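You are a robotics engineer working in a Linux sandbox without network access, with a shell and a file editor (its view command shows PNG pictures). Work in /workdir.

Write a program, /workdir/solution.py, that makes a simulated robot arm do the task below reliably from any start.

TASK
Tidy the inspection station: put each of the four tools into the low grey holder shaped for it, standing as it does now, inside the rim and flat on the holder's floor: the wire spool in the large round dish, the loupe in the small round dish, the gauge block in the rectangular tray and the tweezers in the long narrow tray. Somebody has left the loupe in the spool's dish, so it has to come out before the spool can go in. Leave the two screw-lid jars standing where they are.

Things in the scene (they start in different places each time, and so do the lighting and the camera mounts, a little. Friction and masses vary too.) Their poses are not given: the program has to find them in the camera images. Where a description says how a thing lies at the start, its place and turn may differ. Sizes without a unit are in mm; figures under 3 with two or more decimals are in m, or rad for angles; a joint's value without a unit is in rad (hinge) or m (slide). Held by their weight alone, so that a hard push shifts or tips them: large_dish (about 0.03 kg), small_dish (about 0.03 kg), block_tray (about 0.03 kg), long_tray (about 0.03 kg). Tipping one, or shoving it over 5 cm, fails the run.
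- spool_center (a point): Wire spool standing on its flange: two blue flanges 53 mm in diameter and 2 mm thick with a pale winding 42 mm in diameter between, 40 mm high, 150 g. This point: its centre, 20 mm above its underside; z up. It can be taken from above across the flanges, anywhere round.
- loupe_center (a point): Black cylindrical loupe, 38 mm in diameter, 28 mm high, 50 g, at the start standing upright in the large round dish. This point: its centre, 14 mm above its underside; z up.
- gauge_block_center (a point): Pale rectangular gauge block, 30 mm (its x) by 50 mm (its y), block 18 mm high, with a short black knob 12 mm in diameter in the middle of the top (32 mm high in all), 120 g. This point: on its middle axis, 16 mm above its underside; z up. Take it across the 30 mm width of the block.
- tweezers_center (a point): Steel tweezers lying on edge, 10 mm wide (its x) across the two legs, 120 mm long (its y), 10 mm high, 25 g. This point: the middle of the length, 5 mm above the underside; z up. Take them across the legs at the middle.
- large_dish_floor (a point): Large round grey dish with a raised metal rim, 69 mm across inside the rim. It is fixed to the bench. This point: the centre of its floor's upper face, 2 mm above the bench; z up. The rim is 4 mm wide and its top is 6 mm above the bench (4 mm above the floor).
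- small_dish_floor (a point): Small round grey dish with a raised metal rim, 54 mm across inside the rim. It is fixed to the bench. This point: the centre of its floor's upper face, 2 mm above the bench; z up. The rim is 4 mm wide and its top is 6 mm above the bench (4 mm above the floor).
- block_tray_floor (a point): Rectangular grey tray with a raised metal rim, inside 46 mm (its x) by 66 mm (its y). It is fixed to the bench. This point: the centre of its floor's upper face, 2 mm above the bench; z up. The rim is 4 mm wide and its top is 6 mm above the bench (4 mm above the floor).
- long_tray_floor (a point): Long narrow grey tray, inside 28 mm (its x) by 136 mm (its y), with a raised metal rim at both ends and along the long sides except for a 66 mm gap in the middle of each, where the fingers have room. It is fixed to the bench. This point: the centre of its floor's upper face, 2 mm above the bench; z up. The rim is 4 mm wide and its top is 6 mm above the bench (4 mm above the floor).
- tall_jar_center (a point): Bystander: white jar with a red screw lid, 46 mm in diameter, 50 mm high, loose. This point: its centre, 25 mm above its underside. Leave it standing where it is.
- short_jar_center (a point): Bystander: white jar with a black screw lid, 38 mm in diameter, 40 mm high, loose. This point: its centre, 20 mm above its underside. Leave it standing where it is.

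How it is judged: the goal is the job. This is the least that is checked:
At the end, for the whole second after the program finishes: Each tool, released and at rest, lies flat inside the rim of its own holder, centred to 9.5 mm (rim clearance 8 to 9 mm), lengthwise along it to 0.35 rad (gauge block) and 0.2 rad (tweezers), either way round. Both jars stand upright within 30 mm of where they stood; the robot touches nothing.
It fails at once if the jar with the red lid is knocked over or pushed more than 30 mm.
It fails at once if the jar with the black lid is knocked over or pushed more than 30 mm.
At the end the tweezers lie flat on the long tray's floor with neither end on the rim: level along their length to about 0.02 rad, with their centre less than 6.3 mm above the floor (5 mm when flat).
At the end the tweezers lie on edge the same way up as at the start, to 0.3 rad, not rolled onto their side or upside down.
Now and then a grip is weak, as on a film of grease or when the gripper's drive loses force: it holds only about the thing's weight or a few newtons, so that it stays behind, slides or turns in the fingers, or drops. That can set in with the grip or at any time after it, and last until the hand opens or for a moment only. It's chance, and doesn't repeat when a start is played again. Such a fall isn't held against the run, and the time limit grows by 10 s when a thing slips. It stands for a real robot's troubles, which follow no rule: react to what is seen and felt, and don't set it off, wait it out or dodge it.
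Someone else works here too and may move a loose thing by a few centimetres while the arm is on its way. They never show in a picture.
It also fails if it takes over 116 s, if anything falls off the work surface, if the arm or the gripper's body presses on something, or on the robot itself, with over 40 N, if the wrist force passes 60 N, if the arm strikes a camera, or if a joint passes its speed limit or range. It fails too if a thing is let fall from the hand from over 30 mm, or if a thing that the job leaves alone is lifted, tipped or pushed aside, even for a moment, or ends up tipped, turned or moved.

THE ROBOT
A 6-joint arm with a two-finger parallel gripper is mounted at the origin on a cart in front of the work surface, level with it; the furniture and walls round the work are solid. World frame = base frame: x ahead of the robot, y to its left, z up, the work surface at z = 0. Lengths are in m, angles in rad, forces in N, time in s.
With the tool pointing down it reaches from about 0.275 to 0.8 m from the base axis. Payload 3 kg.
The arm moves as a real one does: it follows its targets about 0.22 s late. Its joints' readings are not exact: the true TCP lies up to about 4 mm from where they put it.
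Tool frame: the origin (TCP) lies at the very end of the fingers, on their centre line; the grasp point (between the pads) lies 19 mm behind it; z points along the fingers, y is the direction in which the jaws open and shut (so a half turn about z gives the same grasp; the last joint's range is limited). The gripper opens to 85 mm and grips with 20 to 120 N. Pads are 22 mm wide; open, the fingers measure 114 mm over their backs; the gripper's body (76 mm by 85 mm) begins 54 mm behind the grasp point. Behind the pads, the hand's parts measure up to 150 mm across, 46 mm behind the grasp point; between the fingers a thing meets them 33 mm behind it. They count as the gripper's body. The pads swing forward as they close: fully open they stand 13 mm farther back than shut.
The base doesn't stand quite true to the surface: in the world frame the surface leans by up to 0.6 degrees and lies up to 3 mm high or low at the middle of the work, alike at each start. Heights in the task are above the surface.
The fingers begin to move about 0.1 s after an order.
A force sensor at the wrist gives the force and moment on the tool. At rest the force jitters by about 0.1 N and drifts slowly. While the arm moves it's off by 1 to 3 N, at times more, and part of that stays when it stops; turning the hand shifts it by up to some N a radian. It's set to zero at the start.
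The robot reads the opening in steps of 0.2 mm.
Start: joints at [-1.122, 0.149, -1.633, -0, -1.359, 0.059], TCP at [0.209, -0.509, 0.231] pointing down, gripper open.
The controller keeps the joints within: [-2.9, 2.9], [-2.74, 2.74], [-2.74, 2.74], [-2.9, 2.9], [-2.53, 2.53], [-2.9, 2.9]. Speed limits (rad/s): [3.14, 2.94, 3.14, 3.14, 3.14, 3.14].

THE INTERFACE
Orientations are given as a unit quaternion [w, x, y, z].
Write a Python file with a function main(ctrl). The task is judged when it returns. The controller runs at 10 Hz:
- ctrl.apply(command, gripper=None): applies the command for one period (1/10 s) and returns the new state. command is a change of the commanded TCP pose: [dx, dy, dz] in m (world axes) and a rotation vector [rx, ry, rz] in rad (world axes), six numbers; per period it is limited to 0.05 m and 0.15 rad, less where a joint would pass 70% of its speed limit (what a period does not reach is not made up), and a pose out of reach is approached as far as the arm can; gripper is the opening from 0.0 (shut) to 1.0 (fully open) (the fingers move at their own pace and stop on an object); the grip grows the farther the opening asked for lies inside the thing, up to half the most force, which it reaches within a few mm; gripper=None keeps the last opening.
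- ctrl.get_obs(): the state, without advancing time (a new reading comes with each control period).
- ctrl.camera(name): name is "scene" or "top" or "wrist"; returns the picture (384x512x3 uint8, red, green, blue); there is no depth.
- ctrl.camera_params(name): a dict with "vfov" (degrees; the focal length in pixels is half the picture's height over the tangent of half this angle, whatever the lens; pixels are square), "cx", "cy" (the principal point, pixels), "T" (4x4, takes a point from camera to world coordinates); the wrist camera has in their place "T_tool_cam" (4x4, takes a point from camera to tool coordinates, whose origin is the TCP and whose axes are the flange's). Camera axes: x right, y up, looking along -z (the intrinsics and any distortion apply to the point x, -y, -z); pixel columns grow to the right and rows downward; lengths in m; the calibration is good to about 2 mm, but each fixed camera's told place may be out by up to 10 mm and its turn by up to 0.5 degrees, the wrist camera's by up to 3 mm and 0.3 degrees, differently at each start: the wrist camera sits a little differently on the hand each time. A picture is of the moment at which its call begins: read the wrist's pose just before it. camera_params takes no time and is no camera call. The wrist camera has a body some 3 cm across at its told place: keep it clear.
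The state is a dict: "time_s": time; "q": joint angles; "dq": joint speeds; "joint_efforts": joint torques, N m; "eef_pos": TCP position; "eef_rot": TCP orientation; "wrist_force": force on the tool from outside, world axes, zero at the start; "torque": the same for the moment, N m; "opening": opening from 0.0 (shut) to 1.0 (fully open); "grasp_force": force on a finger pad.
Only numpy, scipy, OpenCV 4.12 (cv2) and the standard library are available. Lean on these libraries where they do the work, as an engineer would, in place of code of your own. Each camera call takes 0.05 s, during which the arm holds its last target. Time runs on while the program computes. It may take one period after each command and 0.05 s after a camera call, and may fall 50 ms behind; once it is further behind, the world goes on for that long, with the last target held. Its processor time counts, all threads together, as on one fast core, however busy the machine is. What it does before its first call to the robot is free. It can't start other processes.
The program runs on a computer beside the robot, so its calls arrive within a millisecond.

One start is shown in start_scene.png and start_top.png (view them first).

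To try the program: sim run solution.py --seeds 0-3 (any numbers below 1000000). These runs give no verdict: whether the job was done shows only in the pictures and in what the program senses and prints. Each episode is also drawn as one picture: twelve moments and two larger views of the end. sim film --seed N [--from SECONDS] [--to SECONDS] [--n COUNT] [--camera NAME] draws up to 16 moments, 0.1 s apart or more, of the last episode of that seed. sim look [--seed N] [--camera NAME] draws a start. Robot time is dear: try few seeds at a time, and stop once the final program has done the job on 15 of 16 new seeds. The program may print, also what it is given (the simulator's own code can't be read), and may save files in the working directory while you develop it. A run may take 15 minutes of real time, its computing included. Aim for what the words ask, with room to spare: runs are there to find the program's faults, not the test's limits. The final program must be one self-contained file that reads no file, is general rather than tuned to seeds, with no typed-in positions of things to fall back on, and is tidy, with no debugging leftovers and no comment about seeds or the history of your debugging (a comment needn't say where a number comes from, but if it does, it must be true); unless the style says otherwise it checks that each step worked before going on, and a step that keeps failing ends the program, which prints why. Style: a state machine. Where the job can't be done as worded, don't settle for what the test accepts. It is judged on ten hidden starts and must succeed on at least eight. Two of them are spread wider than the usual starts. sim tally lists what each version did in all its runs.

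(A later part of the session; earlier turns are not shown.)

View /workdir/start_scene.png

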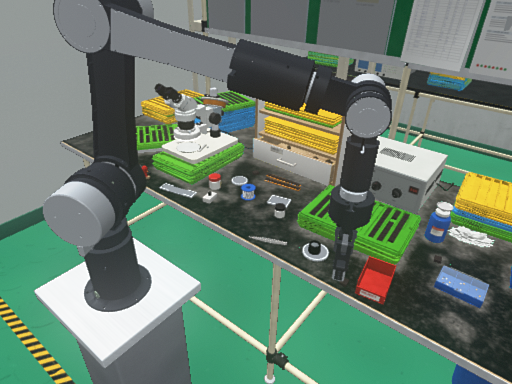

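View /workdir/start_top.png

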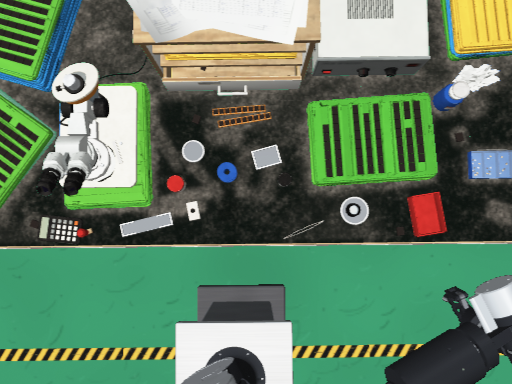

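```bash
cd /workdir && sed -n 1,640p solution.py
```

```bash
cd /workdir && sed -n 640,1260p solution.py
```

View /workdir/pics/film_48_1002.png

```text
"""Tidy the inspection station: put four tools into their holders.

The fixed cameras give a rough map of the bench. The wrist camera measures each tool and holder
just before it is used, by fitting its known outline to the picture's edges, and watches the tool
while it is carried. Heights come from touch. A state machine runs the job.
"""
import copy
from dataclasses import dataclass

import cv2
import numpy as np
from scipy import ndimage, optimize, sparse
from scipy.sparse.csgraph import dijkstra
from scipy.spatial import KDTree
from scipy.spatial.transform import Rotation

cv2.setNumThreads(1)
MM = 1e-3
FLOOR, RIM, RIM_WIDTH = 2 * MM, 6 * MM, 4 * MM     # of a holder; heights above the bench


# ---------------------------------------------------------------- geometry

def wrap(angle, period=2 * np.pi):
    return (angle + period / 2) % period - period / 2


def heading(angle):
    return np.array([np.cos(angle), np.sin(angle)])


def frame(position, rotation):
    T = np.eye(4)
    T[:3, :3], T[:3, 3] = rotation.as_matrix(), position
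    return T


def upright(xy, z, yaw):
    return frame([*xy, z], Rotation.from_rotvec([0, 0, yaw]))


def yaw_of(T):
    return np.arctan2(T[1, 0], T[0, 0])


def transform(T, points):
    return points @ T[:3, :3].T + T[:3, 3]


def at_height(xy, z):
    return np.column_stack([xy, np.broadcast_to(z, len(xy))])


# ---------------------------------------------------------------- shapes

def circle(diameter, count=48):
    """Outline points and their outward normals."""
    normals = heading(np.arange(count) * 2 * np.pi / count).T
    return normals * diameter / 2 * MM, normals


def polygon(corners, spacing=4):
    """The same for a polygon with anticlockwise corners; even short sides get five points."""
    corners = np.array(corners, float)
    points, normals = [], []
    for a, b in zip(corners, np.roll(corners, -1, 0)):
        length = np.linalg.norm(b - a)
        count = max(5, round(length / spacing))
        points += [a + (b - a) * (i + 0.5) / count for i in range(count)]
        normals += [np.array([b[1] - a[1], a[0] - b[0]]) / length] * count
    return np.array(points) * MM, np.array(normals)


def rectangle(length, width):
    return polygon(np.array([(1, -1), (1, 1), (-1, 1), (-1, -1)]) * [length / 2, width / 2])


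class Shape:
    """A thing as upright prisms (outline, bottom, top, +1 if brighter than its surround or -1).

    The origin is the middle of the underside and x runs along the length. The first prism is the
    body; `colour` names the picture channel in which the outlines stand out. With `vague_foot`,
    the body's sides that face the camera show two rival edges and are left out of fits.
    """

    def __init__(self, colour, *prisms, vague_foot=False):
        self.colour, self.vague_foot = colour, vague_foot
        self.xy = np.vstack([p[0][0] for p in prisms])
        self.normal = np.vstack([p[0][1] for p in prisms])
        rows = np.vstack([np.tile(p[1:], (len(p[0][0]), 1)) for p in prisms])
        self.bottom, self.top, self.sign = rows[:, 0] * MM, rows[:, 1] * MM, rows[:, 2]
        self.height = self.top.max()
        self.length, self.width = np.ptp(self.xy, axis=0)
        self.radius = np.linalg.norm(self.xy, axis=1).max()
        self.round = abs(self.length - self.width) < MM
        self.hull = np.vstack([at_height(self.xy, 0), at_height(self.xy, self.top)])

    def grown(self, margin):
        return self.xy + margin * self.normal

    def silhouette(self, pose, eye):
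        """Outline points seen from `eye`: the foot of sides that face it, the top of the rest."""
        towards = transform(np.linalg.inv(pose), eye)[:2] - self.xy
        facing = np.sum(towards * self.normal, axis=1) > 0
        return at_height(self.xy, np.where(facing, self.bottom, self.top))


TWEEZERS_OUTLINE = [(60, -1.4), (60, 1.4), (21, 4.7), (-21, 4.7),
                    (-60, 1.4), (-60, -1.4), (-21, -4.7), (21, -4.7)]
SHAPES = {
    "long tray": Shape("pale", (rectangle(144, 36), 0, 6, 1)),
    "block tray": Shape("pale", (rectangle(74, 54), 0, 6, 1)),
    "large dish": Shape("pale", (circle(77), 0, 6, 1)),
    "small dish": Shape("pale", (circle(62), 0, 6, 1)),
    "spool": Shape("blue", (circle(52.5), 0, 40, 1), (circle(15.6, 16), 40, 40, -1)),
    "red jar": Shape("red", (circle(44.6), 40, 50, 1)),
    "gauge block": Shape("pale", (rectangle(49.3, 29.4), 0, 18, 1), (circle(11.6, 20), 20, 31.5, -1),
                         vague_foot=True),
    "loupe": Shape("pale", (circle(36), 0, 26.5, -1), (circle(23), 28, 28, 1)),
    "tweezers": Shape("shiny", (polygon(TWEEZERS_OUTLINE), 2, 7.5, 1)),
    "black jar": Shape("pale", (circle(38 + 10), 0, 40, 1)),    # widened: only seen from afar
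}
# The tweezers lying on their side, less their fine tip.
ROLLED_TWEEZERS = Shape("shiny", (polygon([(48, -3.3), (48, 3.3), (25, 3.6), (24, 4.9), (-60, 4.9),
                                           (-60, -4.9), (24, -4.9), (25, -3.6)]), 2, 7.5, 1))


# ---------------------------------------------------------------- vision

# A boost that stretches the brightest values, to tell steel from a brightly lit tray.
HIGHLIGHTS = 90 * np.exp((np.arange(256) - 255) / 12)


@dataclass
class Match:
    pose: np.ndarray    # 4x4, thing to world
    support: float      # share of the visible outline that lies on an edge
    visible: float      # share of the outline that is in view

    @property
    def score(self):
        return self.support * self.visible


class Grid:
    """A square raster on a level plane: columns run along world x, rows along world y."""

    def __init__(self, low, high, cell):
        self.low, self.cell = np.array(low, float), cell
        self.size = tuple(int(n) for n in np.round((np.array(high) - low) / cell) + 1)

    def index(self, xy):
        return (np.asarray(xy) - self.low) / self.cell

    def position(self, index):
        return self.low + np.asarray(index) * self.cell

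    def positions(self):
        return self.position(np.dstack(np.meshgrid(*map(np.arange, self.size))))

    def sample(self, raster, xy):
        return ndimage.map_coordinates(raster, self.index(xy).reshape(-1, 2).T[::-1],
                                       order=1, mode="nearest")


class View:
    """One picture with its camera's pose, and a mask of the pixels that may be used."""

    def __init__(self, image, params, camera_pose):
        self.image = image
        self.eye = camera_pose[:3, 3]
        self.focal = image.shape[0] / 2 / np.tan(np.radians(params["vfov"]) / 2)
        K = np.array([[self.focal, 0, -params["cx"]], [0, -self.focal, -params["cy"]], [0, 0, -1]])
        self.P = K @ np.linalg.inv(camera_pose)[:3]
        self.usable = np.ones(image.shape[:2], np.uint8)
        self.channels = {}

    def channel(self, colour):
        if colour not in self.channels:
            r, g, b = cv2.split(self.image)
            plane = {"pale": lambda: cv2.min(cv2.min(r, g), b),
                     "shiny": lambda: cv2.min(cv2.min(r, g), b) + HIGHLIGHTS[g],
                     "blue": lambda: cv2.subtract(b, r),
                     "red": lambda: cv2.subtract(r, cv2.max(g, b)),
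                     "green": lambda: cv2.subtract(g, r)}[colour]()
            self.channels[colour] = cv2.GaussianBlur(plane.astype(np.float32), (0, 0), 0.6)
        return self.channels[colour]

    def project(self, points):
        h = points @ self.P[:, :3].T + self.P[:, 3]
        return h[:, :2] / h[:, 2:]

    def sample(self, plane, points):
        return ndimage.map_coordinates(plane, self.project(points).T[::-1], order=1)

    def shows(self, points):
        """Whether most of these points fall on usable pixels."""
        pixels = self.project(points).astype(np.float32)[None]
        return cv2.remap(self.usable, pixels, None, cv2.INTER_NEAREST).mean() > 0.7

    def hide(self, points, margin=2):
        """Take the convex body with these corners out of use, with a margin in pixels."""
        hull = cv2.convexHull(np.round(self.project(points)).astype(np.int32))
        cv2.fillConvexPoly(self.usable, hull, 0)
        cv2.polylines(self.usable, [hull], True, 0, 2 * margin + 1)

    def restricted(self, raster, grid, loops, width):
        """A copy that uses only what the bench raster allows, less bands along closed lines."""
        view = copy.copy(self)
        view.usable = self.usable & cv2.warpPerspective(
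            raster.astype(np.uint8), self.from_grid(grid, 0), self.usable.shape[::-1])
        for loop in loops:
            pixels = width * self.focal / np.linalg.norm(self.eye - loop.mean(axis=0))
            cv2.polylines(view.usable, [np.round(self.project(loop)).astype(np.int32)], True, 0,
                          round(pixels) + 3)
        return view

    def from_grid(self, grid, z):
        return self.P @ [[grid.cell, 0, grid.low[0]], [0, grid.cell, grid.low[1]],
                         [0, 0, z], [0, 0, 1]]

    def rectify(self, plane, grid, z):
        return cv2.warpPerspective(plane, self.from_grid(grid, z), grid.size,
                                   flags=cv2.WARP_INVERSE_MAP | cv2.INTER_LINEAR)

    def search(self, shape, low, high, z, yaws, allowed=None, count=3):
        """The best rough poses of a shape whose middle lies in the box low..high."""
        middle, level = (np.array(low) + high) / 2, z + shape.height / 2
        cell = max(1.2 * MM, 0.7 * np.linalg.norm(self.eye - [*middle, z]) / self.focal)
        slant = np.linalg.norm(self.eye[:2] - middle) / (self.eye[2] - level)
        pad = int((1.2 * shape.radius + slant * shape.height) / cell) + 2
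        grid = Grid(np.array(low) - pad * cell, np.array(high) + pad * cell, cell)
        flat = cv2.GaussianBlur(self.rectify(self.channel(shape.colour), grid, level), (0, 0), 1.0)
        usable = cv2.erode(self.rectify(self.usable, grid, level), np.ones((5, 5)))
        gx, gy = cv2.Sobel(flat, -1, 1, 0, scale=1 / 8), cv2.Sobel(flat, -1, 0, 1, scale=1 / 8)
        gain = usable / np.sqrt(gx * gx + gy * gy + 150)
        gradient = np.dstack([gx * gain, gy * gain]).astype(np.float32)

        scores = []
        for yaw in yaws:
            pose = upright(middle, z, yaw)
            rays = transform(pose, shape.silhouette(pose, self.eye)) - self.eye
            spots = self.eye[:2] + rays[:, :2] * (level - self.eye[2]) / rays[:, 2:]
            col, row = np.clip(np.round((spots - middle) / cell).astype(int) + pad, 0, 2 * pad).T
            template = np.zeros((2 * pad + 1, 2 * pad + 1, 2), np.float32)
            np.add.at(template, (row, col), -shape.sign[:, None] * shape.normal @ pose[:2, :2].T)
            scores.append(cv2.matchTemplate(gradient, template, cv2.TM_CCORR))
        score, best_yaw = np.max(scores, axis=0), np.argmax(scores, axis=0)
        places = grid.positions()[pad:-pad, pad:-pad]
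        if allowed is not None:
            score[~allowed(places).reshape(score.shape)] = -np.inf
        poses = []
        for _ in range(count):
            peak = np.unravel_index(np.argmax(score), score.shape)
            poses.append(upright(places[peak], z, yaws[best_yaw[peak]]))
            score[np.linalg.norm(places - places[peak], axis=2) < 10 * MM] = -np.inf
        return poses

    def edges(self, shape, pose, span):
        """Look `span` pixels to either side of the outline for the picture's edges.

        Returns the outline's points, their normals in the picture, the edges' pixels and which
        points are in view and which have an edge.
        """
        points = shape.silhouette(pose, self.eye)
        pixels = self.project(transform(pose, points))
        along = at_height(shape.normal[:, ::-1] * [-MM, MM], 0)
        tangent = self.project(transform(pose, points + along)) - pixels
        normal = tangent[:, ::-1] * [-1, 1] / np.linalg.norm(tangent, axis=1, keepdims=True)
        offsets = np.arange(-span - 1, span + 1.25, 0.5)
        lines = (pixels[:, None] + offsets[:, None] * normal[:, None]).astype(np.float32)
        profile = cv2.remap(self.channel(shape.colour), lines, None, cv2.INTER_LINEAR)
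        usable = cv2.remap(self.usable, lines, None, cv2.INTER_NEAREST) > 0
        usable = usable[:, :-4] & usable[:, 4:]
        step = (profile[:, :-4] - profile[:, 4:]) * shape.sign[:, None] * usable
        offsets = offsets[2:-2]
        best = np.argmax(step * (1 - 0.4 * np.abs(offsets) / span), axis=1)
        weight = np.maximum(step, 1e-6) ** 2 * (np.abs(offsets - offsets[best, None]) <= 1.5)
        shift = weight @ offsets / weight.sum(axis=1)
        in_view = usable[:, len(offsets) // 2] & ~(shape.vague_foot & (points[:, 2] == 0))
        on_edge = in_view & (step[np.arange(len(best)), best] > 14)
        return points, normal, pixels + shift[:, None] * normal, in_view, on_edge

    def fit(self, shape, pose, freedom, spans=(8, 4, 3)):
        """Pull the outline onto the picture's edges.

        `freedom` is how far the pose may be off: three shifts and three turns in its own axes.
        """
        free = np.flatnonzero(freedom)
        scale = np.array(freedom, float)[free]

        def moved(x):
            change = np.zeros(6)
            change[free] = x * scale
            return pose @ frame(change[:3], Rotation.from_rotvec(change[3:]))

        def misses(x):
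            return np.sum((self.project(transform(moved(x), points)) - found) * normal, axis=1)

        x = np.zeros(len(free))
        for span in spans:
            points, normal, found, in_view, on_edge = self.edges(shape, moved(x), span)
            if on_edge.sum() < 6:
                return Match(pose, 0.0, in_view.mean())
            if len(free):
                x = optimize.least_squares(lambda x: np.r_[misses(x)[on_edge], x], x, loss="cauchy",
                                           f_scale=max(span / 4, 1.5), max_nfev=8, xtol=1e-2).x
        tolerance = max(1.5, MM * self.focal / np.linalg.norm(self.eye - pose[:3, 3]))
        close = on_edge & (np.abs(misses(x)) < tolerance)
        return Match(moved(x), close.sum() / in_view.sum(), in_view.mean())


# ---------------------------------------------------------------- the hand

FULL_OPENING = 85 * MM
TIP_HALF_WIDTH = 9.2 * MM       # the pads taper towards their ends
PALM_ROW = 345                  # the gripper's body may show in the wrist picture from here down
CAMERA_OFFSET = 70 * MM         # from the tool's axis, along the tool's x
FLIP = np.diag([1.0, -1.0, -1.0, 1.0])


def tip_retraction(gap):
    """How far the fingertips stand behind the TCP: they swing on links as the jaws open."""
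    return 57.2 * MM - np.sqrt((57.5 * MM) ** 2 - (gap / 2 - 5.5 * MM) ** 2)


def finger_bodies(gap):
    """Corners of convex bodies that cover the fingers, in the tool's frame."""
    sections = [(0, 11, 0, 8), (20, 11.5, 0, 12), (38, 14, 0, 24), (70, 20, -8, 50)]
    for side in (-1, 1):
        for pair in zip(sections, sections[1:]):
            yield np.array([(x * MM, side * (gap / 2 + y * MM), -tip_retraction(gap) - back * MM)
                            for back, half, *ys in pair for x in (-half, half) for y in ys])


def box_distance(local, half_length, half_width):
    """Distance of points from a rectangle about the origin, negative inside."""
    dx, dy = np.abs(local[:, 0]) - half_length, np.abs(local[:, 1]) - half_width
    return np.hypot(np.maximum(dx, 0), np.maximum(dy, 0)) + np.minimum(np.maximum(dx, dy), 0)


def in_frame(points, xy, yaw):
    return (points[:, :2] - xy) @ np.column_stack([heading(yaw), heading(yaw + np.pi / 2)])


def hand_clearance(obstacles, xy, yaw, gap, tip_height):
    """Sideways room between the hand and obstacle points (x, y, height above the bench)."""
    rise = obstacles[:, 2] - tip_height
    near, rise = obstacles[rise > 0], rise[rise > 0] / MM
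    knuckle, elbow = gap / 2 / MM + 32.5, max(gap / 2 / MM + 28, 64)
    half_length = np.interp(rise, [37, 45, 60, 70, 75], [11, 14, 20, 20, 38])
    half_width = np.interp(rise, [8, 35, 41, 45, 51, 87],
                           [knuckle - 24, knuckle - 18, knuckle - 14, knuckle - 3, knuckle, elbow])
    return box_distance(in_frame(near, xy, yaw), half_length * MM, half_width * MM).min(initial=1.0)


# ---------------------------------------------------------------- the bench

WORK_AREA = (np.array([0.35, -0.46]), np.array([0.735, 0.38]))
FURNITURE_X = 0.77              # the cabinet behind the work begins here
HAND_X = 0.70                   # and the open hand must stay this side of here
CLUTTER_HEIGHT = 53 * MM        # the stacks of crates and the bin beside the work


class Surface:
    """The bench's plane as the arm measures it, refined by every touch (a Kalman filter)."""

    def __init__(self):
        self.mean = np.zeros(3)
        self.covariance = np.diag([4 * MM, 0.007, 0.007]) ** 2

    @staticmethod
    def row(xy):
        return np.array([1, *(xy - np.mean(WORK_AREA, axis=0))])

    def z(self, xy):
        return self.row(xy) @ self.mean

    def doubt(self, xy):
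        return np.sqrt(self.row(xy) @ self.covariance @ self.row(xy))

    def add(self, xy, z, error):
        if abs(z - self.z(xy)) > 3 * self.doubt(xy) + MM:       # the hand met something else
            return
        h = self.row(xy)
        gain = self.covariance @ h / (self.doubt(xy) ** 2 + error ** 2)
        self.mean = self.mean + gain * (z - self.z(xy))
        self.covariance = self.covariance - np.outer(gain, h @ self.covariance)


class Bench:
    """Where the free bench ends, from the top camera: the green floor, green crates, red bin."""

    def __init__(self, top):
        self.grid = Grid((0.20, -0.65), (0.90, 0.50), 2.5 * MM)
        floor, clutter = np.zeros((2, *self.grid.size[::-1]), np.uint8)
        for colour, threshold in (("green", 40), ("red", 50)):
            mask = (top.rectify(top.channel(colour), self.grid, 0) > threshold).astype(np.uint8)
            for contour in cv2.findContours(mask, cv2.RETR_EXTERNAL, cv2.CHAIN_APPROX_SIMPLE)[0]:
                if cv2.contourArea(contour) * self.grid.cell ** 2 > 0.005:
                    at_the_cart = contour[:, 0, 0].min() == 0
                    cv2.fillConvexPoly(floor if at_the_cart else clutter,
                                       cv2.convexHull(contour), 1)
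        clutter[self.grid.positions()[..., 0] > FURNITURE_X] = 1
        self.to_edge = ndimage.distance_transform_edt(1 - floor) * self.grid.cell
        self.to_clutter = ndimage.distance_transform_edt(1 - clutter) * self.grid.cell
        border = clutter > cv2.erode(clutter, np.ones((3, 3)))
        self.clutter = at_height(self.grid.positions()[border][::2], CLUTTER_HEIGHT)

    def shift(self, offset):
        self.grid.low += offset
        self.clutter[:, :2] += offset

    def is_free(self, xy, margin=8 * MM):
        return self.grid.sample(np.minimum(self.to_edge, self.to_clutter), xy) > margin

    def route(self, start, goal, obstacles, radius=0.0):
        """A smooth way over the bench that keeps off its edge, the clutter and the obstacles."""
        def nearness(distance, reach):
            return np.clip(1 - distance / reach, 0, 1) ** 2

        grid = Grid(*WORK_AREA, 10 * MM)
        places = grid.positions().reshape(-1, 2)
        cost = (1 + 40 * nearness(self.grid.sample(self.to_clutter, places), 0.085)
                + 20 * nearness(self.grid.sample(self.to_edge, places), 0.07))
        tall = obstacles[:, 2] > 12 * MM
        for points, weight, reach in ((obstacles[tall], 14, radius + 0.055),
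                                      (obstacles[~tall], 2.5, 0.04)):
            if len(points):
                cost += weight * nearness(KDTree(points[:, :2]).query(places)[0], reach)
        tree = KDTree(places)
        a, b = tree.query_pairs(2.3 * grid.cell, output_type="ndarray").T
        weights = np.linalg.norm(places[a] - places[b], axis=1) * (cost[a] + cost[b])
        graph = sparse.csr_matrix((weights, (a, b)), shape=(len(places),) * 2)
        node, last = tree.query([start, goal])[1]
        following = dijkstra(graph, directed=False, indices=last, return_predecessors=True)[1]
        corners = [start]
        while node != last and following[node] != last:
            node = following[node]
            corners.append(places[node])
        path = resample(np.array([*corners, goal]), 8 * MM)
        line = np.linspace(start, goal, len(path))
        bend = np.pad(path - line, ((12, 12), (0, 0)), "reflect", reflect_type="odd")
        return line + ndimage.gaussian_filter1d(bend, 3, axis=0)[12:-12]


def arc_length(path):
    return np.r_[0, np.cumsum(np.linalg.norm(np.diff(path, axis=0), axis=1))]


def interpolate(at, knots, rows):
    return np.column_stack([np.interp(at, knots, column) for column in rows.T])


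def resample(path, spacing):
    s = arc_length(path)
    return interpolate(np.linspace(0, s[-1], int(s[-1] / spacing) + 2), s, path)


# ---------------------------------------------------------------- the arm

class Arm:
    """Moves the hand, always pointing down. A target is (x, y, z, yaw)."""

    PERIOD = 0.1
    TURN_SPEED = 1.15
    TOUCH_SPEED = 4.5 * MM

    def __init__(self, ctrl):
        self.ctrl = ctrl
        self.params = {name: ctrl.camera_params(name) for name in ("top", "scene", "wrist")}
        self.mount = np.array(self.params["wrist"]["T_tool_cam"])
        self.obs = ctrl.get_obs()
        self.target = np.r_[self.position, yaw_of(self.pose)]

    @property
    def position(self):
        return np.array(self.obs["eef_pos"])

    @property
    def pose(self):
        return frame(self.position, Rotation.from_quat(self.obs["eef_rot"], scalar_first=True))

    @property
    def gap(self):
        return self.obs["opening"] * FULL_OPENING

    @property
    def force(self):
        return np.array(self.obs["wrist_force"])

    def step(self, target, gap=None):
        change = target - self.target
        opening = None if gap is None else float(np.clip(gap / FULL_OPENING, 0, 1))
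        self.obs = self.ctrl.apply([*change[:3], 0, 0, change[3]], opening)
        self.target = np.array(target)

    def follow(self, waypoints, speed, gap=None, stop=None):
        """Run smoothly through the waypoints; False if `stop()` cut the move short."""
        path = np.vstack([self.target, waypoints])
        legs = np.maximum(np.linalg.norm(np.diff(path[:, :3], axis=0), axis=1) / speed,
                          np.abs(np.diff(path[:, 3])) / self.TURN_SPEED)
        knots = np.r_[0, np.cumsum(legs + 1e-9)]
        pace = np.convolve(np.ones(int(knots[-1] / self.PERIOD) + 1), np.ones(3))
        for target in interpolate(np.cumsum(pace) / pace.sum() * knots[-1], knots, path):
            self.step(target, gap)
            if stop and stop():
                return False
        return True

    def halt(self, rise=0.0):
        """Call the target back to where the hand is, in steps that the controller accepts."""
        goal = np.r_[self.position + [0, 0, rise],
                     self.target[3] + wrap(yaw_of(self.pose) - self.target[3])]
        while not np.allclose(goal, self.target):
            change = goal - self.target
            self.step(self.target + change / max(1, np.linalg.norm(change[:3]) / 0.04,
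                                                 abs(change[3]) / 0.11))

    def move_z(self, z, speed, gap=None, stop=None):
        return self.follow([[*self.target[:2], z, self.target[3]]], speed, gap, stop)

    def settle(self, speed=8 * MM):
        """Wait until the hand has all but stopped."""
        for _ in range(12):
            before = self.pose
            self.step(self.target)
            if (np.linalg.norm(self.position - before[:3, 3]) < speed * self.PERIOD
                    and abs(wrap(yaw_of(self.pose) - yaw_of(before))) < 0.004):
                break

    def set_gap(self, gap):
        """Move the fingers and wait until they stand."""
        self.step(self.target, gap)
        for _ in range(10):
            before = self.gap
            self.step(self.target)
            if abs(self.gap - before) < 0.5 * MM:
                break

    def touch(self, lowest, force=3):
        """Creep down; the TCP's height at contact, or None if it reaches `lowest` without."""
        readings = [self.force[2]]
        while self.position[2] > lowest and self.target[2] > lowest - 4 * MM:
            self.step(self.target - [0, 0, self.TOUCH_SPEED * self.PERIOD, 0])
            if self.force[2] - np.median(readings) > force:
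                z = self.position[2]
                self.step(np.r_[self.target[:2], z + 1 * MM, self.target[3]])
                return z
            readings.append(self.force[2])
        return None

    def ease_up(self, z):
        """Rise a few millimetres from a contact, aiming high to break the joints' stiction."""
        xy, yaw = self.target[:2], self.target[3]
        last = self.position[2]
        for _ in range(25):
            short, rise = z - self.position[2], self.position[2] - last
            if short < 0.6 * MM + 2 * rise:
                break
            last = self.position[2]
            self.step(np.r_[xy, z + min(3 * short, 4 * MM), yaw])
        self.step(np.r_[xy, z, yaw])

    def fixed_view(self, name):
        return View(self.ctrl.camera(name), self.params[name], np.array(self.params[name]["T"]))

    def wrist_view(self, hide_hand=True):
        self.obs = self.ctrl.get_obs()
        pose = self.pose
        view = View(self.ctrl.camera("wrist"), self.params["wrist"], pose @ self.mount)
        if hide_hand:
            view.usable[PALM_ROW:] = 0
            for body in finger_bodies(self.gap):
                view.hide(transform(pose, body))
        return view

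    def calibrate_wrist_camera(self):
        """Correct the camera's place on the hand by the open fingertips, seen against the floor."""
        half = self.gap / 2 / MM
        inner = [(x, side * half, 0, side) for side in (1, -1) for x in np.linspace(-4, 5, 8)]
        front = [(TIP_HALF_WIDTH / MM, side * (half + y), -1, 0)
                 for side in (1, -1) for y in np.linspace(2, 5, 4)]
        edges = np.array(inner + front)
        view = self.wrist_view(hide_hand=False)
        tips = self.pose @ FLIP @ upright((0, 0), tip_retraction(self.gap), 0)
        match = view.fit(Shape("green", ((edges[:, :2] * MM, edges[:, 2:]), 0, 0, 1)), tips,
                         [0.01, 0.01, 0.01, 0, 0, 0], spans=(16, 6, 3, 3))
        error = self.pose[:3, :3].T @ (match.pose - tips)[:3, 3]
        if match.support > 0.75 and np.linalg.norm(error) < 7 * MM:
            self.mount[:3, 3] -= error


# ---------------------------------------------------------------- the job

@dataclass(frozen=True)
class Tool:
    holder: str
    width: float        # across the grip
    squeeze: float      # how far inside that the fingers are sent
    spare: float        # extra opening of the fingers on the way down
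    tip_height: float   # fingertips above the underside
    speed: float        # when carried
    pivots: bool = False    # long: a weak grip shows as a tilt rather than as a slide


TOOLS = {
    "gauge block": Tool("block tray", 30 * MM, 2.1 * MM, 18 * MM, 7 * MM, 0.24),
    "loupe": Tool("small dish", 37 * MM, 3.3 * MM, 18 * MM, 9 * MM, 0.24),
    "spool": Tool("large dish", 53 * MM, 4 * MM, 16 * MM, 10 * MM, 0.24),
    "tweezers": Tool("long tray", 10 * MM, 2 * MM, 13 * MM, 1.0 * MM, 0.16, pivots=True),
}
HOLDERS = [tool.holder for tool in TOOLS.values()]
LOOK_HEIGHT = 0.095
CARRY_HEIGHTS = np.array([13, 18, 38, 42, 51, 62, 68]) * MM     # of the tool's underside
TRAVEL_SPEED, VERTICAL_SPEED = 0.33, 0.13
WRIST_RANGE = 2.6               # the last joint, with a margin
MAX_SETBACKS = 10               # for each tool


class Failure(Exception):
    pass


def outside_by(name, pose, points):
    """How far points lie outside a thing's outline, negative inside."""
    shape, local = SHAPES[name], in_frame(points, pose[:2, 3], yaw_of(pose))
    if shape.round:
        return np.linalg.norm(local, axis=1) - shape.radius
    return box_distance(local, shape.length / 2, shape.width / 2)


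def all_yaws(shape):
    return [0.0] if shape.round else np.arange(0, np.pi, 0.09)


class Job:
    """Each state is a method that returns the next state, or None when all is done."""

    def __init__(self, ctrl):
```

```text
    def __init__(self, ctrl):
        self.arm = Arm(ctrl)
        self.surface = Surface()
        self.bench = None
        self.poses = {}             # last known pose of every thing
        self.seated = set()         # tools seen lying in their holders
        self.reviewed = set()       # and checked once more at the end
        self.setbacks = dict.fromkeys(TOOLS, 0)
        self.name = None            # the tool being dealt with
        self.grasp_yaw = self.release_yaw = None
        self.shift = 0.0            # of the grip from its middle, along the hand's x
        self.open_gap = None        # of the fingers round it
        self.held = None            # its pose in the hand's frame as gripped ...
        self.held_now = None        # ... and as last seen
        self.doubts = 0             # pictures in a row in which it seemed to have moved
        self.slipped = False
        self.felt_floor = False     # it was set down at the height expected
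        self.place = None           # pose in which it is to be set down

    def run(self):
        state = self.survey
        while state:
            state = state()

    # ---- what is known

    @property
    def tool(self):
        return TOOLS[self.name]

    @property
    def closed_gap(self):
        """What the fingers are sent to; the tweezers are narrower towards their ends."""
        return self.tool.width - self.tool.squeeze - 0.03 * abs(self.shift)

    def xy(self, name):
        return transform(self.poses[name], np.array([0, 0, SHAPES[name].height / 2]))[:2]

    def outline(self, name, pose=None, margin=0.0):
        """A thing's outline on the bench, with its height."""
        shape = SHAPES[name]
        points = transform(self.poses[name] if pose is None else pose,
                           at_height(shape.grown(margin), 0))
        return at_height(points[:, :2], shape.height)

    def obstacles(self, wary=False):
        """Everything but the present tool; if `wary`, with room for loose tools to be moved."""
        loose = set(TOOLS) - self.seated
        return np.vstack([self.outline(name, margin=18 * MM * (wary and name in loose))
                          for name in self.poses if name != self.name])

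    def overlaps(self, name, other):
        return outside_by(other, self.poses[other], self.outline(name)).min() < 0

    def is_seated(self, name):
        holder = TOOLS[name].holder
        room = -outside_by(holder, self.poses[holder], self.outline(name)).max() - RIM_WIDTH
        return room > 1.5 * MM and np.linalg.norm(self.xy(name) - self.xy(holder)) < 6.5 * MM

    def base_height(self, name):
        on_holder = name in TOOLS and any(self.overlaps(name, holder) for holder in HOLDERS)
        return self.surface.z(self.xy(name)) + FLOOR * on_holder

    # ---- seeing

    def on_a_rim(self, name, pose):
        outside = [outside_by(holder, self.poses[holder], self.outline(name, pose))
                   for holder in HOLDERS]
        return any(d.min() < 3 * MM and d.max() > -RIM_WIDTH for d in outside)

    def for_tweezers(self, view):
        """The view without the other thin bright lines: the rims and the bench's edge."""
        rims = [transform(self.poses[holder], at_height(SHAPES[holder].grown(-RIM_WIDTH / 2), z))
                for holder in HOLDERS for z in (FLOOR, RIM)]
        return view.restricted(self.bench.to_edge > 8 * MM, self.bench.grid, rims, RIM_WIDTH)

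    def find(self, view, name, reach, turn=0.3, enough=0.7):
        """Measure a thing near its last known pose; True, and the pose kept, if it is seen."""
        shape, xy, yaw = SHAPES[name], self.xy(name), yaw_of(self.poses[name])
        z = self.base_height(name)
        if name == "tweezers":
            view = self.for_tweezers(view)
        yaws = [yaw] if shape.round else yaw + np.arange(-turn, turn + 0.01, 0.06)
        best, spin = None, 0 if shape.round else 0.1
        for pose in [upright(xy, z, yaw),
                     *view.search(shape, xy - reach, xy + reach, z, yaws, self.bench.is_free)]:
            match = view.fit(shape, pose, [5 * MM, 5 * MM, 0, 0, 0, spin])
            if name in TOOLS and match.support < 0.85 and self.on_a_rim(name, match.pose):
                roll = 0 if name == "tweezers" else 0.1
                leaning = view.fit(shape, match.pose, [5 * MM, 5 * MM, 2 * MM, roll, 0.1, spin],
                                   (12, 8, 4, 3))
                if leaning.score > match.score + 0.1 and leaning.pose[2, 2] > 0.93:
                    match = leaning
            if (match.visible > 0.2 and match.support > enough
                    and (best is None or match.score > best.score + 0.04)):
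                best = match
        if best:
            self.poses[name] = best.pose
        return best is not None

    def find_anywhere(self, top, name):
        shape = SHAPES[name]
        if name == "tweezers":
            top = self.for_tweezers(top)
        low, high = WORK_AREA
        high = np.array([HAND_X, high[1]]) if name in TOOLS else high
        pose = top.search(shape, low, high, 0, all_yaws(shape), self.bench.is_free, count=1)[0]
        match = top.fit(shape, pose, [5 * MM, 5 * MM, 0, 0, 0, 0 if shape.round else 0.1], (2, 2))
        if match.support < (0.75 if name == "tweezers" else 0.55):
            raise Failure(f"the top camera does not see the {name} standing on the bench")
        self.poses[name] = match.pose

    def find_black_jar(self, scene):
        """Its lid hides it from above; from the side its body is the one pale thing left over."""
        spool, xy = SHAPES["spool"], self.xy("spool")
        seen = scene.fit(spool, scene.search(spool, xy - 0.05, xy + 0.05, 0, [0])[0],
                         [0.01, 0.01, 0, 0, 0, 0], (2, 2)).pose
        shift = np.diff(scene.project(np.array([self.poses["spool"][:3, 3], seen[:3, 3]])), axis=0)
        scene.P[:2] += shift.T * scene.P[2]
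        for name, pose in self.poses.items():
            scene.hide(transform(pose, SHAPES[name].hull), margin=0)
        pale = scene.channel("pale")
        pale = cv2.GaussianBlur(np.where(scene.usable, pale, np.float32(50)), (0, 0), 1.2)
        places = Grid(*WORK_AREA, 3 * MM).positions().reshape(-1, 2)
        places = places[self.bench.is_free(places, 18 * MM)]
        ahead = scene.eye[:2] - places
        ahead *= MM / np.linalg.norm(ahead, axis=1, keepdims=True)

        def at(forward, sideways, up):
            xy = places + forward * ahead + sideways * ahead[:, ::-1] * [1, -1]
            return scene.sample(pale, at_height(xy, up * MM))

        body = np.mean([at(16, side, up) for side in (-9, 9) for up in (8, 20)], axis=0)
        around = np.mean([at(0, -29, 14), at(0, 29, 14), at(36, 0, 0), at(0, 0, 40), at(0, 0, 40)],
                         axis=0)
        self.poses["black jar"] = upright(places[np.argmax(body - around)], 0, 0)

    def align_top_camera(self):
        """Shift the top camera's map to agree with one high picture from the wrist."""
        middle = np.mean([self.xy(name) for name in self.poses], axis=0)
        self.arm.follow([[middle[0], min(middle[1], 0.0), 0.28, 0]], TRAVEL_SPEED)
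        self.arm.settle(20 * MM)
        view, from_top, shifts = self.arm.wrist_view(), dict(self.poses), []
        for name in [*HOLDERS, "spool", "gauge block", "red jar"]:
            if view.shows(transform(from_top[name], SHAPES[name].hull)):
                if self.find(view, name, 30 * MM, turn=0.06, enough=0.8):
                    shifts.append(self.xy(name) - from_top[name][:2, 3])
        shift = np.clip(np.median(shifts, axis=0), -25 * MM, 25 * MM) if shifts else np.zeros(2)
        correction = upright(shift, 0, 0)
        for name, pose in from_top.items():
            if self.poses[name] is pose:
                self.poses[name] = correction @ pose
        self.arm.params["top"]["T"] = correction @ self.arm.params["top"]["T"]
        return correction

    def find_holder(self):
        """Measure the holder past the tool in the hand."""
        view, holder = self.arm.wrist_view(), self.tool.holder
        view.hide(transform(self.arm.pose @ self.held_now, SHAPES[self.name].hull), margin=4)
        return (self.find(view, holder, 15 * MM, 0.12, enough=0.8)
                or self.find(view, holder, 60 * MM, 0.6, enough=0.55))

    def glares(self, view, holder):
        floor = transform(self.poses[holder], at_height(SHAPES[holder].grown(-7 * MM), FLOOR))
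        return np.median(view.sample(view.channel("pale"), floor)) > 243

    def check_not_rolled(self, view):
        """Tweezers that have had a mishap may lie on their side, where they look like a bar."""
        if self.name != "tweezers" or not self.setbacks[self.name]:
            return
        pose, view = self.poses[self.name], self.for_tweezers(view)
        freedom = [5 * MM, 2 * MM, 0, 0, 0, 0.03]
        on_side = max(view.fit(ROLLED_TWEEZERS, pose @ upright((0, 0), 0, turn), freedom).support
                      for turn in (0, np.pi))
        if on_side > view.fit(SHAPES[self.name], pose, freedom).support + 0.08:
            raise Failure("the tweezers have rolled onto their side and cannot be stood up")

    def held_pose(self, slip):
        """The tool in the hand's frame after a slip: a tilt if it pivots, else a slide."""
        if self.tool.pivots:
            return self.held @ frame([0, 0, 0], Rotation.from_rotvec([0, slip, 0]))
        return self.held @ upright((0, 0), -slip, 0)

    def track_held(self, view):
        """Fit the tool in the hand, trying slips of all sizes if it is not as last seen."""
        shape, pivots = SHAPES[self.name], self.tool.pivots
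        freedom = [0, 0.5 * MM, 0, 0, 0.05, 0] if pivots else [0, 0.5 * MM, 4 * MM, 0, 0, 0]
        best = view.fit(shape, self.arm.pose @ self.held_now, freedom, (6, 3))
        if best.visible > 0.15 and best.support < 0.45:
            slips = np.arange(-0.6, 0.7, 0.3) if pivots else np.arange(0, shape.height, 5 * MM)
            best = max((view.fit(shape, self.arm.pose @ self.held_pose(slip), freedom, (6, 3))
                        for slip in slips), key=lambda match: match.score)
        if best.visible > 0.15 and best.support >= 0.45:
            self.held_now = np.linalg.inv(self.arm.pose) @ best.pose
        return best

    def depth(self, held):
        """How far the tool reaches below the TCP."""
        return transform(held, SHAPES[self.name].hull)[:, 2].max()

    def sag(self):
        return self.depth(self.held_now) - self.depth(self.held)

    def has_dropped(self):
        return (self.arm.obs["grasp_force"] < 0.5
                and self.arm.gap < self.closed_gap + 0.5 * MM)

    def check_grip(self, view):
        if SHAPES[self.name].colour == "shiny":     # thin steel hardly shows against a holder
            for holder in HOLDERS:
                view.hide(transform(self.poses[holder], SHAPES[holder].hull), margin=25)
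        match = self.track_held(view)
        unseen = match.visible > 0.15 and match.support < 0.3
        weak = self.arm.obs["grasp_force"] < 8
        moved = self.sag() / (15 * MM if self.tool.pivots else 3.5 * MM)
        self.doubts = self.doubts + 1 if unseen or weak or moved > 1 else 0
        self.slipped |= self.doubts >= 2 or moved > 2

    # ---- planning

    def yaw_options(self, name):
        """Hand yaws that suit a thing and keep the last joint within its range."""
        xy = self.xy(name)
        bearing = np.arctan2(xy[1], xy[0])
        if SHAPES[name].round:
            return bearing + np.arange(-2.1, 2.11, 0.15)
        turns = wrap(yaw_of(self.poses[name]) - bearing + np.array([0, np.pi]))
        return bearing + turns[np.abs(turns) < WRIST_RANGE]

    def yaw_cost(self, xy, yaw, obstacles):
        """Low where the fingers have room and the camera is not over the clutter."""
        tool = self.tool
        room = hand_clearance(obstacles, xy, yaw, tool.width + tool.spare, tool.tip_height)
        camera_room = self.bench.grid.sample(self.bench.to_clutter,
                                             xy + CAMERA_OFFSET * heading(yaw))[0]
        return 300 * max(0, 25 * MM - room) + 60 * max(0, 30 * MM - camera_room)

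    def plan_yaws(self):
        obstacles = np.vstack([self.obstacles(), self.bench.clutter])
        grasps, releases = self.yaw_options(self.name), self.yaw_options(self.tool.holder)
        at_grasp = [self.yaw_cost(self.xy(self.name), yaw, obstacles) for yaw in grasps]
        at_release = [self.yaw_cost(self.xy(self.tool.holder), yaw, obstacles) for yaw in releases]
        cost = (np.add.outer(at_grasp + 0.7 * np.abs(grasps - self.arm.target[3]), at_release)
                + np.abs(np.subtract.outer(grasps, releases)))
        i, j = np.unravel_index(np.argmin(cost), cost.shape)
        self.grasp_yaw, self.release_yaw = grasps[i], releases[j]

    def room_to_grip(self, xy, yaw):
        """Sideways room for the hand closed on the tool; rims are dealt with by feel."""
        obstacles = np.vstack([self.obstacles(), self.bench.clutter])
        return hand_clearance(obstacles[obstacles[:, 2] > RIM], xy, yaw, self.tool.width,
                              self.tool.tip_height)

    def gap_at(self, xy, yaw, least_spare):
        room = self.room_to_grip(xy, yaw)
        return self.tool.width + np.clip(2 * (room - 3 * MM), least_spare, self.tool.spare)

    def plan_shift(self, yaw):
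        """How far from its middle to take a long tool so as to keep clear of its neighbours."""
        def cost(shift):
            room = self.room_to_grip(self.xy(self.name) + shift * heading(yaw), yaw)
            return 8 * max(0, 7 * MM - room) + abs(shift)

        return min(np.arange(-32, 33, 4) * MM, key=cost) if self.tool.pivots else 0.0

    def tool_under(self, xy, yaw):
        """Where the held tool is when the hand is here."""
        return upright((upright(xy, 0, yaw) @ FLIP @ self.held)[:2, 3], 0, yaw)

    def aligned(self, name, yaw):
        """The yaw nearest to the given one that is square to a thing."""
        return yaw if SHAPES[name].round else yaw + wrap(yaw_of(self.poses[name]) - yaw, np.pi)

    def room_to_carry(self, obstacles, xy, yaw, height):
        """Sideways room for the hand and the tool with its underside at this height."""
        tall = obstacles[1.1 * obstacles[:, 2] + 6 * MM > height]
        return min(outside_by(self.name, self.tool_under(xy, yaw), tall).min(initial=1.0),
                   hand_clearance(tall, xy, yaw, self.tool.width, height - 4 * MM))

    def hand_level(self, xy):
        """The TCP's height with the held tool on the bench, erring on the high side."""
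        return self.surface.z(xy) + 2 * self.surface.doubt(xy) + self.depth(self.held)

    def carry_path(self):
        """Waypoints to above the holder, no higher than the things beside the way require."""
        path = self.bench.route(self.arm.target[:2], self.xy(self.tool.holder), self.obstacles(),
                                SHAPES[self.name].radius)
< truncated lines 288-291 >
...ray([next((height for height in CARRY_HEIGHTS
                                 if self.room_to_carry(obstacles, xy, yaw, height) > 22 * MM),
                                CARRY_HEIGHTS[-1]) for xy, yaw in zip(path, yaws)])
        apart = np.maximum(np.abs(s - s[:, None]) - 20 * MM, 0)
        heights = np.max(needed - 0.5 * apart, axis=1)
        return np.column_stack([path, heights + [self.hand_level(xy) for xy in path], yaws])

    def can_put_down(self):
        """Whether there is nothing but the bench or an empty holder under the hand."""
        xy, yaw = self.arm.position[:2], yaw_of(self.arm.pose)
        obstacles = self.obstacles()
        footprint = self.outline(self.name, self.tool_under(xy, yaw))[:, :2]
        return (self.bench.is_free(footprint, 12 * MM).all()
                and self.room_to_carry(obstacles[obstacles[:, 2] > RIM], xy, yaw, 0) > 15 * MM)

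    # ---- moving

    def travel(self, xy, yaw, height=LOOK_HEIGHT):
        """Take the empty hand above a place, passing over everything low."""
        here = self.arm.target
        path = self.bench.route(here[:2], xy, np.empty((0, 3)))
        z = self.surface.z(xy) + height
        start = max(here[2], self.surface.z(here[:2]) + LOOK_HEIGHT)
        waypoints = np.column_stack([path, np.linspace([start, here[3]], [z, yaw], len(path))])
        self.arm.follow(waypoints, TRAVEL_SPEED, FULL_OPENING)
        self.arm.settle(15 * MM)

    def descend(self, xy, z, yaw, gap=None, stop=lambda: False):
        """Go down; False, and back up a little, if the hand meets something or `stop()` says so."""
        unloaded = self.arm.force[2]

        def blocked():
            return self.arm.force[2] - unloaded > 6

        if self.arm.follow([[*xy, z, yaw]], VERTICAL_SPEED, gap, lambda: blocked() or stop()):
            self.arm.settle()
            if not blocked():
                return True
        self.arm.halt(rise=8 * MM * blocked())
        return False

    def rise(self):
        target = self.arm.target
        self.arm.move_z(max(target[2], self.surface.z(target[:2]) + 0.06), VERTICAL_SPEED)

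    def park(self):
        """Out of the top camera's way, between the cart and the bench."""
        xy = np.array([0.31, np.clip(self.arm.target[1], -0.3, 0.1)])
        self.travel(xy, np.clip(self.arm.target[3], -1.6, 1.6), 0.12)

    def put_down_here(self, level):
        self.place = self.tool_under(self.arm.target[:2], self.arm.target[3])
        self.place[2, 3] = level
        return self.set_down

    def setback(self, why):
        self.setbacks[self.name] += 1
        print(f"{self.arm.obs['time_s']:.1f} s: {self.name}: {why}")
        if self.setbacks[self.name] >= MAX_SETBACKS:
            raise Failure(f"the {self.name} went wrong {MAX_SETBACKS} times, lastly: {why}")

    # ---- states

    def survey(self):
        """Map the bench and everything on it."""
        top, scene = self.arm.fixed_view("top"), self.arm.fixed_view("scene")
        self.arm.calibrate_wrist_camera()
        self.bench = Bench(top)
        for name in [*HOLDERS, "spool", "red jar", "gauge block", "loupe"]:
            self.find_anywhere(top, name)
        for name, pose in self.poses.items():
            top.hide(transform(pose, SHAPES[name].hull), margin=1)
        self.find_anywhere(top, "tweezers")
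        self.find_black_jar(scene)
        correction = self.align_top_camera()
        self.bench.shift(correction[:2, 3])
        return self.choose

    def choose(self):
        """Take the next tool whose holder is free."""
        for name, tool in TOOLS.items():
            if name not in self.seated and not any(self.overlaps(other, tool.holder)
                                                   for other in TOOLS if other != name):
                self.name = name
                return self.locate
        if len(self.seated) < len(TOOLS):
            raise Failure("the remaining tools block one another's holders")
        return self.review

    def locate(self):
        """Measure the tool from above, at the yaw at which it will be taken."""
        name, holder = self.name, self.tool.holder
        self.plan_yaws()
        self.travel(self.xy(name), self.grasp_yaw)
        view = self.arm.wrist_view()
        for other in [*HOLDERS, "red jar", *TOOLS]:
            if other != name and view.shows(transform(self.poses[other], SHAPES[other].hull)):
                self.find(view, other, 40 * MM, turn=0.12, enough=0.85)
        if not (self.find(view, name, 20 * MM, enough=0.85)
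                or self.find(view, name, 100 * MM, turn=np.pi / 2, enough=0.6)):
            self.setback("not where it was last seen")
            return self.search
        if (np.linalg.norm(self.xy(name) - self.arm.target[:2]) > 20 * MM
                or abs(self.aligned(name, self.grasp_yaw) - self.grasp_yaw) > 0.3):
            self.setback("has moved")
            return self.locate
        self.check_not_rolled(view)
        if (self.overlaps(name, holder) and self.find(view, holder, 20 * MM, enough=0.6)
                and self.is_seated(name)):
            self.seated.add(name)
            return self.choose
        return self.approach

    def search(self):
        """Step back and look for a lost tool with the top camera."""
        self.park()
        top = self.arm.fixed_view("top")
        for name, pose in self.poses.items():
            if name != self.name and (name not in HOLDERS or self.name == "tweezers"):
                top.hide(transform(pose, SHAPES[name].hull), margin=1)
        self.find_anywhere(top, self.name)
        return self.locate

    def approach(self):
        """Stop just above the tool and make sure that it is still there."""
        name = self.name
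        self.felt_floor = False
        above = self.base_height(name) + max(SHAPES[name].height + 14 * MM, 35 * MM)
        xy, yaw = self.xy(name), self.aligned(name, self.grasp_yaw)
        self.shift = self.plan_shift(yaw)
        hand = xy + self.shift * heading(yaw)
        self.open_gap = self.gap_at(hand, yaw, 7 * MM)
        if (self.descend(hand, above, yaw, self.open_gap)
                and self.find(self.arm.wrist_view(), name, 8 * MM, 0.06, enough=0.55)
                and np.linalg.norm(self.xy(name) - xy) < 5 * MM):
            return self.reach
        self.setback("not under the hand")
        return self.locate

    def reach(self):
        """Lower the fingers round the tool, by feel where the bench or a rim may be near."""
        arm, name, tool = self.arm, self.name, self.tool
        yaw = self.aligned(name, self.grasp_yaw)
        xy = self.xy(name) + self.shift * heading(yaw)
        bench, doubt = self.surface.z(xy), self.surface.doubt(xy)
        retracted = tip_retraction(self.open_gap)
        swing = retracted - tip_retraction(tool.width - 2 * MM)      # of the fingertips as they close
        holders = np.vstack([self.outline(holder) for holder in HOLDERS])
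        near_rim = hand_clearance(holders, xy, yaw, self.open_gap, 0) < 4 * MM
        on_bench = not (near_rim or self.base_height(name) > bench)
        gripping = self.base_height(name) + tool.tip_height + swing - retracted
        safe = bench + RIM * (not on_bench) + 2 * MM + 2.5 * doubt - retracted
        if not self.descend(xy, max(gripping, safe + swing), yaw):
            self.setback("the fingers met something")
            return self.locate
        if gripping >= safe + swing:
            return self.grip
        contact = arm.touch(bench - 4 * doubt - 2 * MM - retracted if on_bench else gripping)
        if on_bench and contact is None:
            self.setback("the fingers did not find the bench")
            return self.let_go
        if on_bench:
            self.surface.add(xy, contact + retracted, 0.4 * MM)
        if contact is not None:
            arm.ease_up(contact + swing + (tool.tip_height if on_bench else 1.5 * MM))
        return self.grip

    def grip(self):
        """Close lightly: a hard squeeze presses a tool on the bench or shoots it out."""
        arm, name, tool = self.arm, self.name, self.tool
        arm.set_gap(self.closed_gap)
        if self.has_dropped() or arm.gap > tool.width + 3 * MM:
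            self.setback(f"the fingers closed to {arm.gap / MM:.0f} mm")
            return self.let_go
        view = arm.wrist_view()
        yaw = yaw_of(arm.pose)
        along = (self.xy(name) - arm.position[:2]) @ heading(yaw)
        pose = upright(arm.position[:2] + along * heading(yaw), self.base_height(name), yaw)
        end_in_view = along < 12 * MM
        freedom = [3 * MM * end_in_view, 2 * MM, 0, 0, 0, 0]
        if self.poses[name][2, 2] < 0.999 and not tool.pivots:      # it leans on a rim
            pose, freedom = self.poses[name], [4 * MM, 4 * MM, 2 * MM, 0.1, 0.1, 0]
        match = view.fit(SHAPES[name], pose, freedom, (12, 6, 3))
        self.held = np.linalg.inv(arm.pose) @ (match.pose if match.support > 0.5 else pose)
        self.held_now, self.doubts, self.slipped = self.held, 0, False
        return self.lift

    def lift(self):
        """Raise the tool clear of the rims and see that it came along."""
        arm, xy = self.arm, self.arm.target[:2]
        arm.move_z(self.hand_level(xy) + CARRY_HEIGHTS[0], VERTICAL_SPEED)
        arm.settle(30 * MM)
        for _ in range(2):
            self.check_grip(arm.wrist_view())
        if self.has_dropped():
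            return self.dropped
        if self.slipped:
            return self.put_down_here(self.base_height(self.name))
        return self.carry

    def carry(self):
        """Watch the tool on the way; if it slips, put it down as soon as there is room."""
        arm = self.arm

        def trouble():
            if not self.has_dropped():
                self.check_grip(arm.wrist_view())
            return self.has_dropped() or self.slipped and self.can_put_down()

        path = self.carry_path()
        climb = np.r_[arm.target[:2], path[0, 2], arm.target[3]]
        if arm.follow([climb, *path], self.tool.speed, stop=trouble):
            return self.aim
        arm.halt()
        if self.has_dropped():
            return self.dropped
        return self.put_down_here(self.surface.z(arm.target[:2]))

    def aim(self):
        """Check the grip once more and fix the place in the holder."""
        arm, holder = self.arm, self.tool.holder
        arm.settle(15 * MM)
        self.check_grip(arm.wrist_view())
        if self.has_dropped():
            return self.dropped
        if not self.find_holder():      # it may be hidden under the hand: look from farther back
            back = arm.target[:2] - 35 * MM * heading(arm.target[3])
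            z = self.hand_level(back) + CARRY_HEIGHTS[-1]
            arm.move_z(z, VERTICAL_SPEED)
            if self.bench.is_free(back, 20 * MM).all():
                arm.follow([[*back, z, arm.target[3]]], self.tool.speed)
            arm.settle()
            if not self.find_holder():
                raise Failure(f"the {holder} is not where it was")
        if np.linalg.norm(self.xy(holder) - arm.target[:2]) > 15 * MM:
            self.setback(f"the {holder} has moved")
            self.release_yaw = self.aligned(holder, self.release_yaw)
            return self.carry
        xy = self.xy(holder)
        self.place = upright(xy, self.surface.z(xy) + FLOOR, self.aligned(holder, self.release_yaw))
        return self.set_down

    def set_down(self):
        """Lower the tool onto its place, the last millimetres by feel."""
        arm = self.arm
        yaw, level = yaw_of(self.place), self.place[2, 3]
        xy = self.place[:2, 3] - self.tool_under((0, 0), yaw)[:2, 3]
        doubt, resting = self.surface.doubt(xy), level + self.depth(self.held)
        sag = max(self.sag(), 0)
        unseen_slide = 7 * MM if self.slipped or self.tool.pivots else 3 * MM
        start = resting + sag + unseen_slide + 2.5 * doubt
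        lowest = resting - 3 * doubt - 5 * MM + (0 if self.tool.pivots else max(sag - 3 * MM, 0))

        def sliding():
            self.check_grip(arm.wrist_view())
            return self.has_dropped() or self.sag() > sag + 4 * MM

        arm.follow([[*xy, arm.target[2], yaw]], self.tool.speed)
        self.descend(xy, min(start, arm.target[2]), yaw, stop=sliding)
        if self.has_dropped():
            return self.dropped
        if self.sag() > sag + 4 * MM:
            return self.set_down
        contact = arm.touch(lowest, 8 if self.slipped else 3)
        self.felt_floor = (contact is not None and not self.slipped and not self.has_dropped()
                           and abs(contact - resting) < 3 * doubt + MM)
        if self.felt_floor:
            self.surface.add(xy, self.surface.z(xy) + contact - resting, 1.0 * MM)
        if self.slipped:
            self.setback("slipped in the fingers")
        self.poses[self.name] = self.place
        return self.let_go

    def dropped(self):
        self.poses[self.name] = self.tool_under(self.arm.position[:2], yaw_of(self.arm.pose))
        self.setback("fell from the fingers")
        return self.let_go

    def let_go(self):
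        arm = self.arm
        between_rims = abs(self.shift) > 22 * MM    # beyond the gap in the long tray's rim
        arm.set_gap(self.tool.width + 3 * MM if between_rims
                    else self.gap_at(arm.target[:2], arm.target[3], 5 * MM))
        self.rise()
        return self.verify

    def verify(self):
        """Look at the tool just let go."""
        name, holder = self.name, self.tool.holder
        self.travel(self.xy(name), self.arm.target[3])
        view = self.arm.wrist_view()
        known = self.overlaps(name, holder) and self.find(view, holder, 12 * MM, 0.12, enough=0.6)
        if known and self.find(view, name, 12 * MM, 0.12, enough=0.6):
            self.check_not_rolled(view)
        elif known and self.felt_floor and self.glares(view, holder):
            print(f"The {holder} glares too much to see the {name}; going by the touch alone.")
        else:
            known = False
        if not (known and self.is_seated(name)):
            self.setback("not in its holder yet")
            return self.locate
        self.seated.add(name)
        return self.choose

    def review(self):
        """Step back and look whether the tools that the top camera can make out are still there."""
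        self.park()
        top = self.arm.fixed_view("top")
        for name in set(TOOLS) - self.reviewed - {"tweezers"}:
            self.reviewed.add(name)
            match = top.fit(SHAPES[name], self.poses[name], [5 * MM, 5 * MM, 0, 0, 0, 0], (3, 2))
            if match.support < 0.6:
                self.seated.discard(name)
        if len(self.seated) < len(TOOLS):
            return self.choose
        print(f"{self.arm.obs['time_s']:.1f} s: all four tools lie in their holders")
        return None


def main(ctrl):
    try:
        Job(ctrl).run()
    except Failure as failure:
        print(f"Stopped: {failure}.")
```

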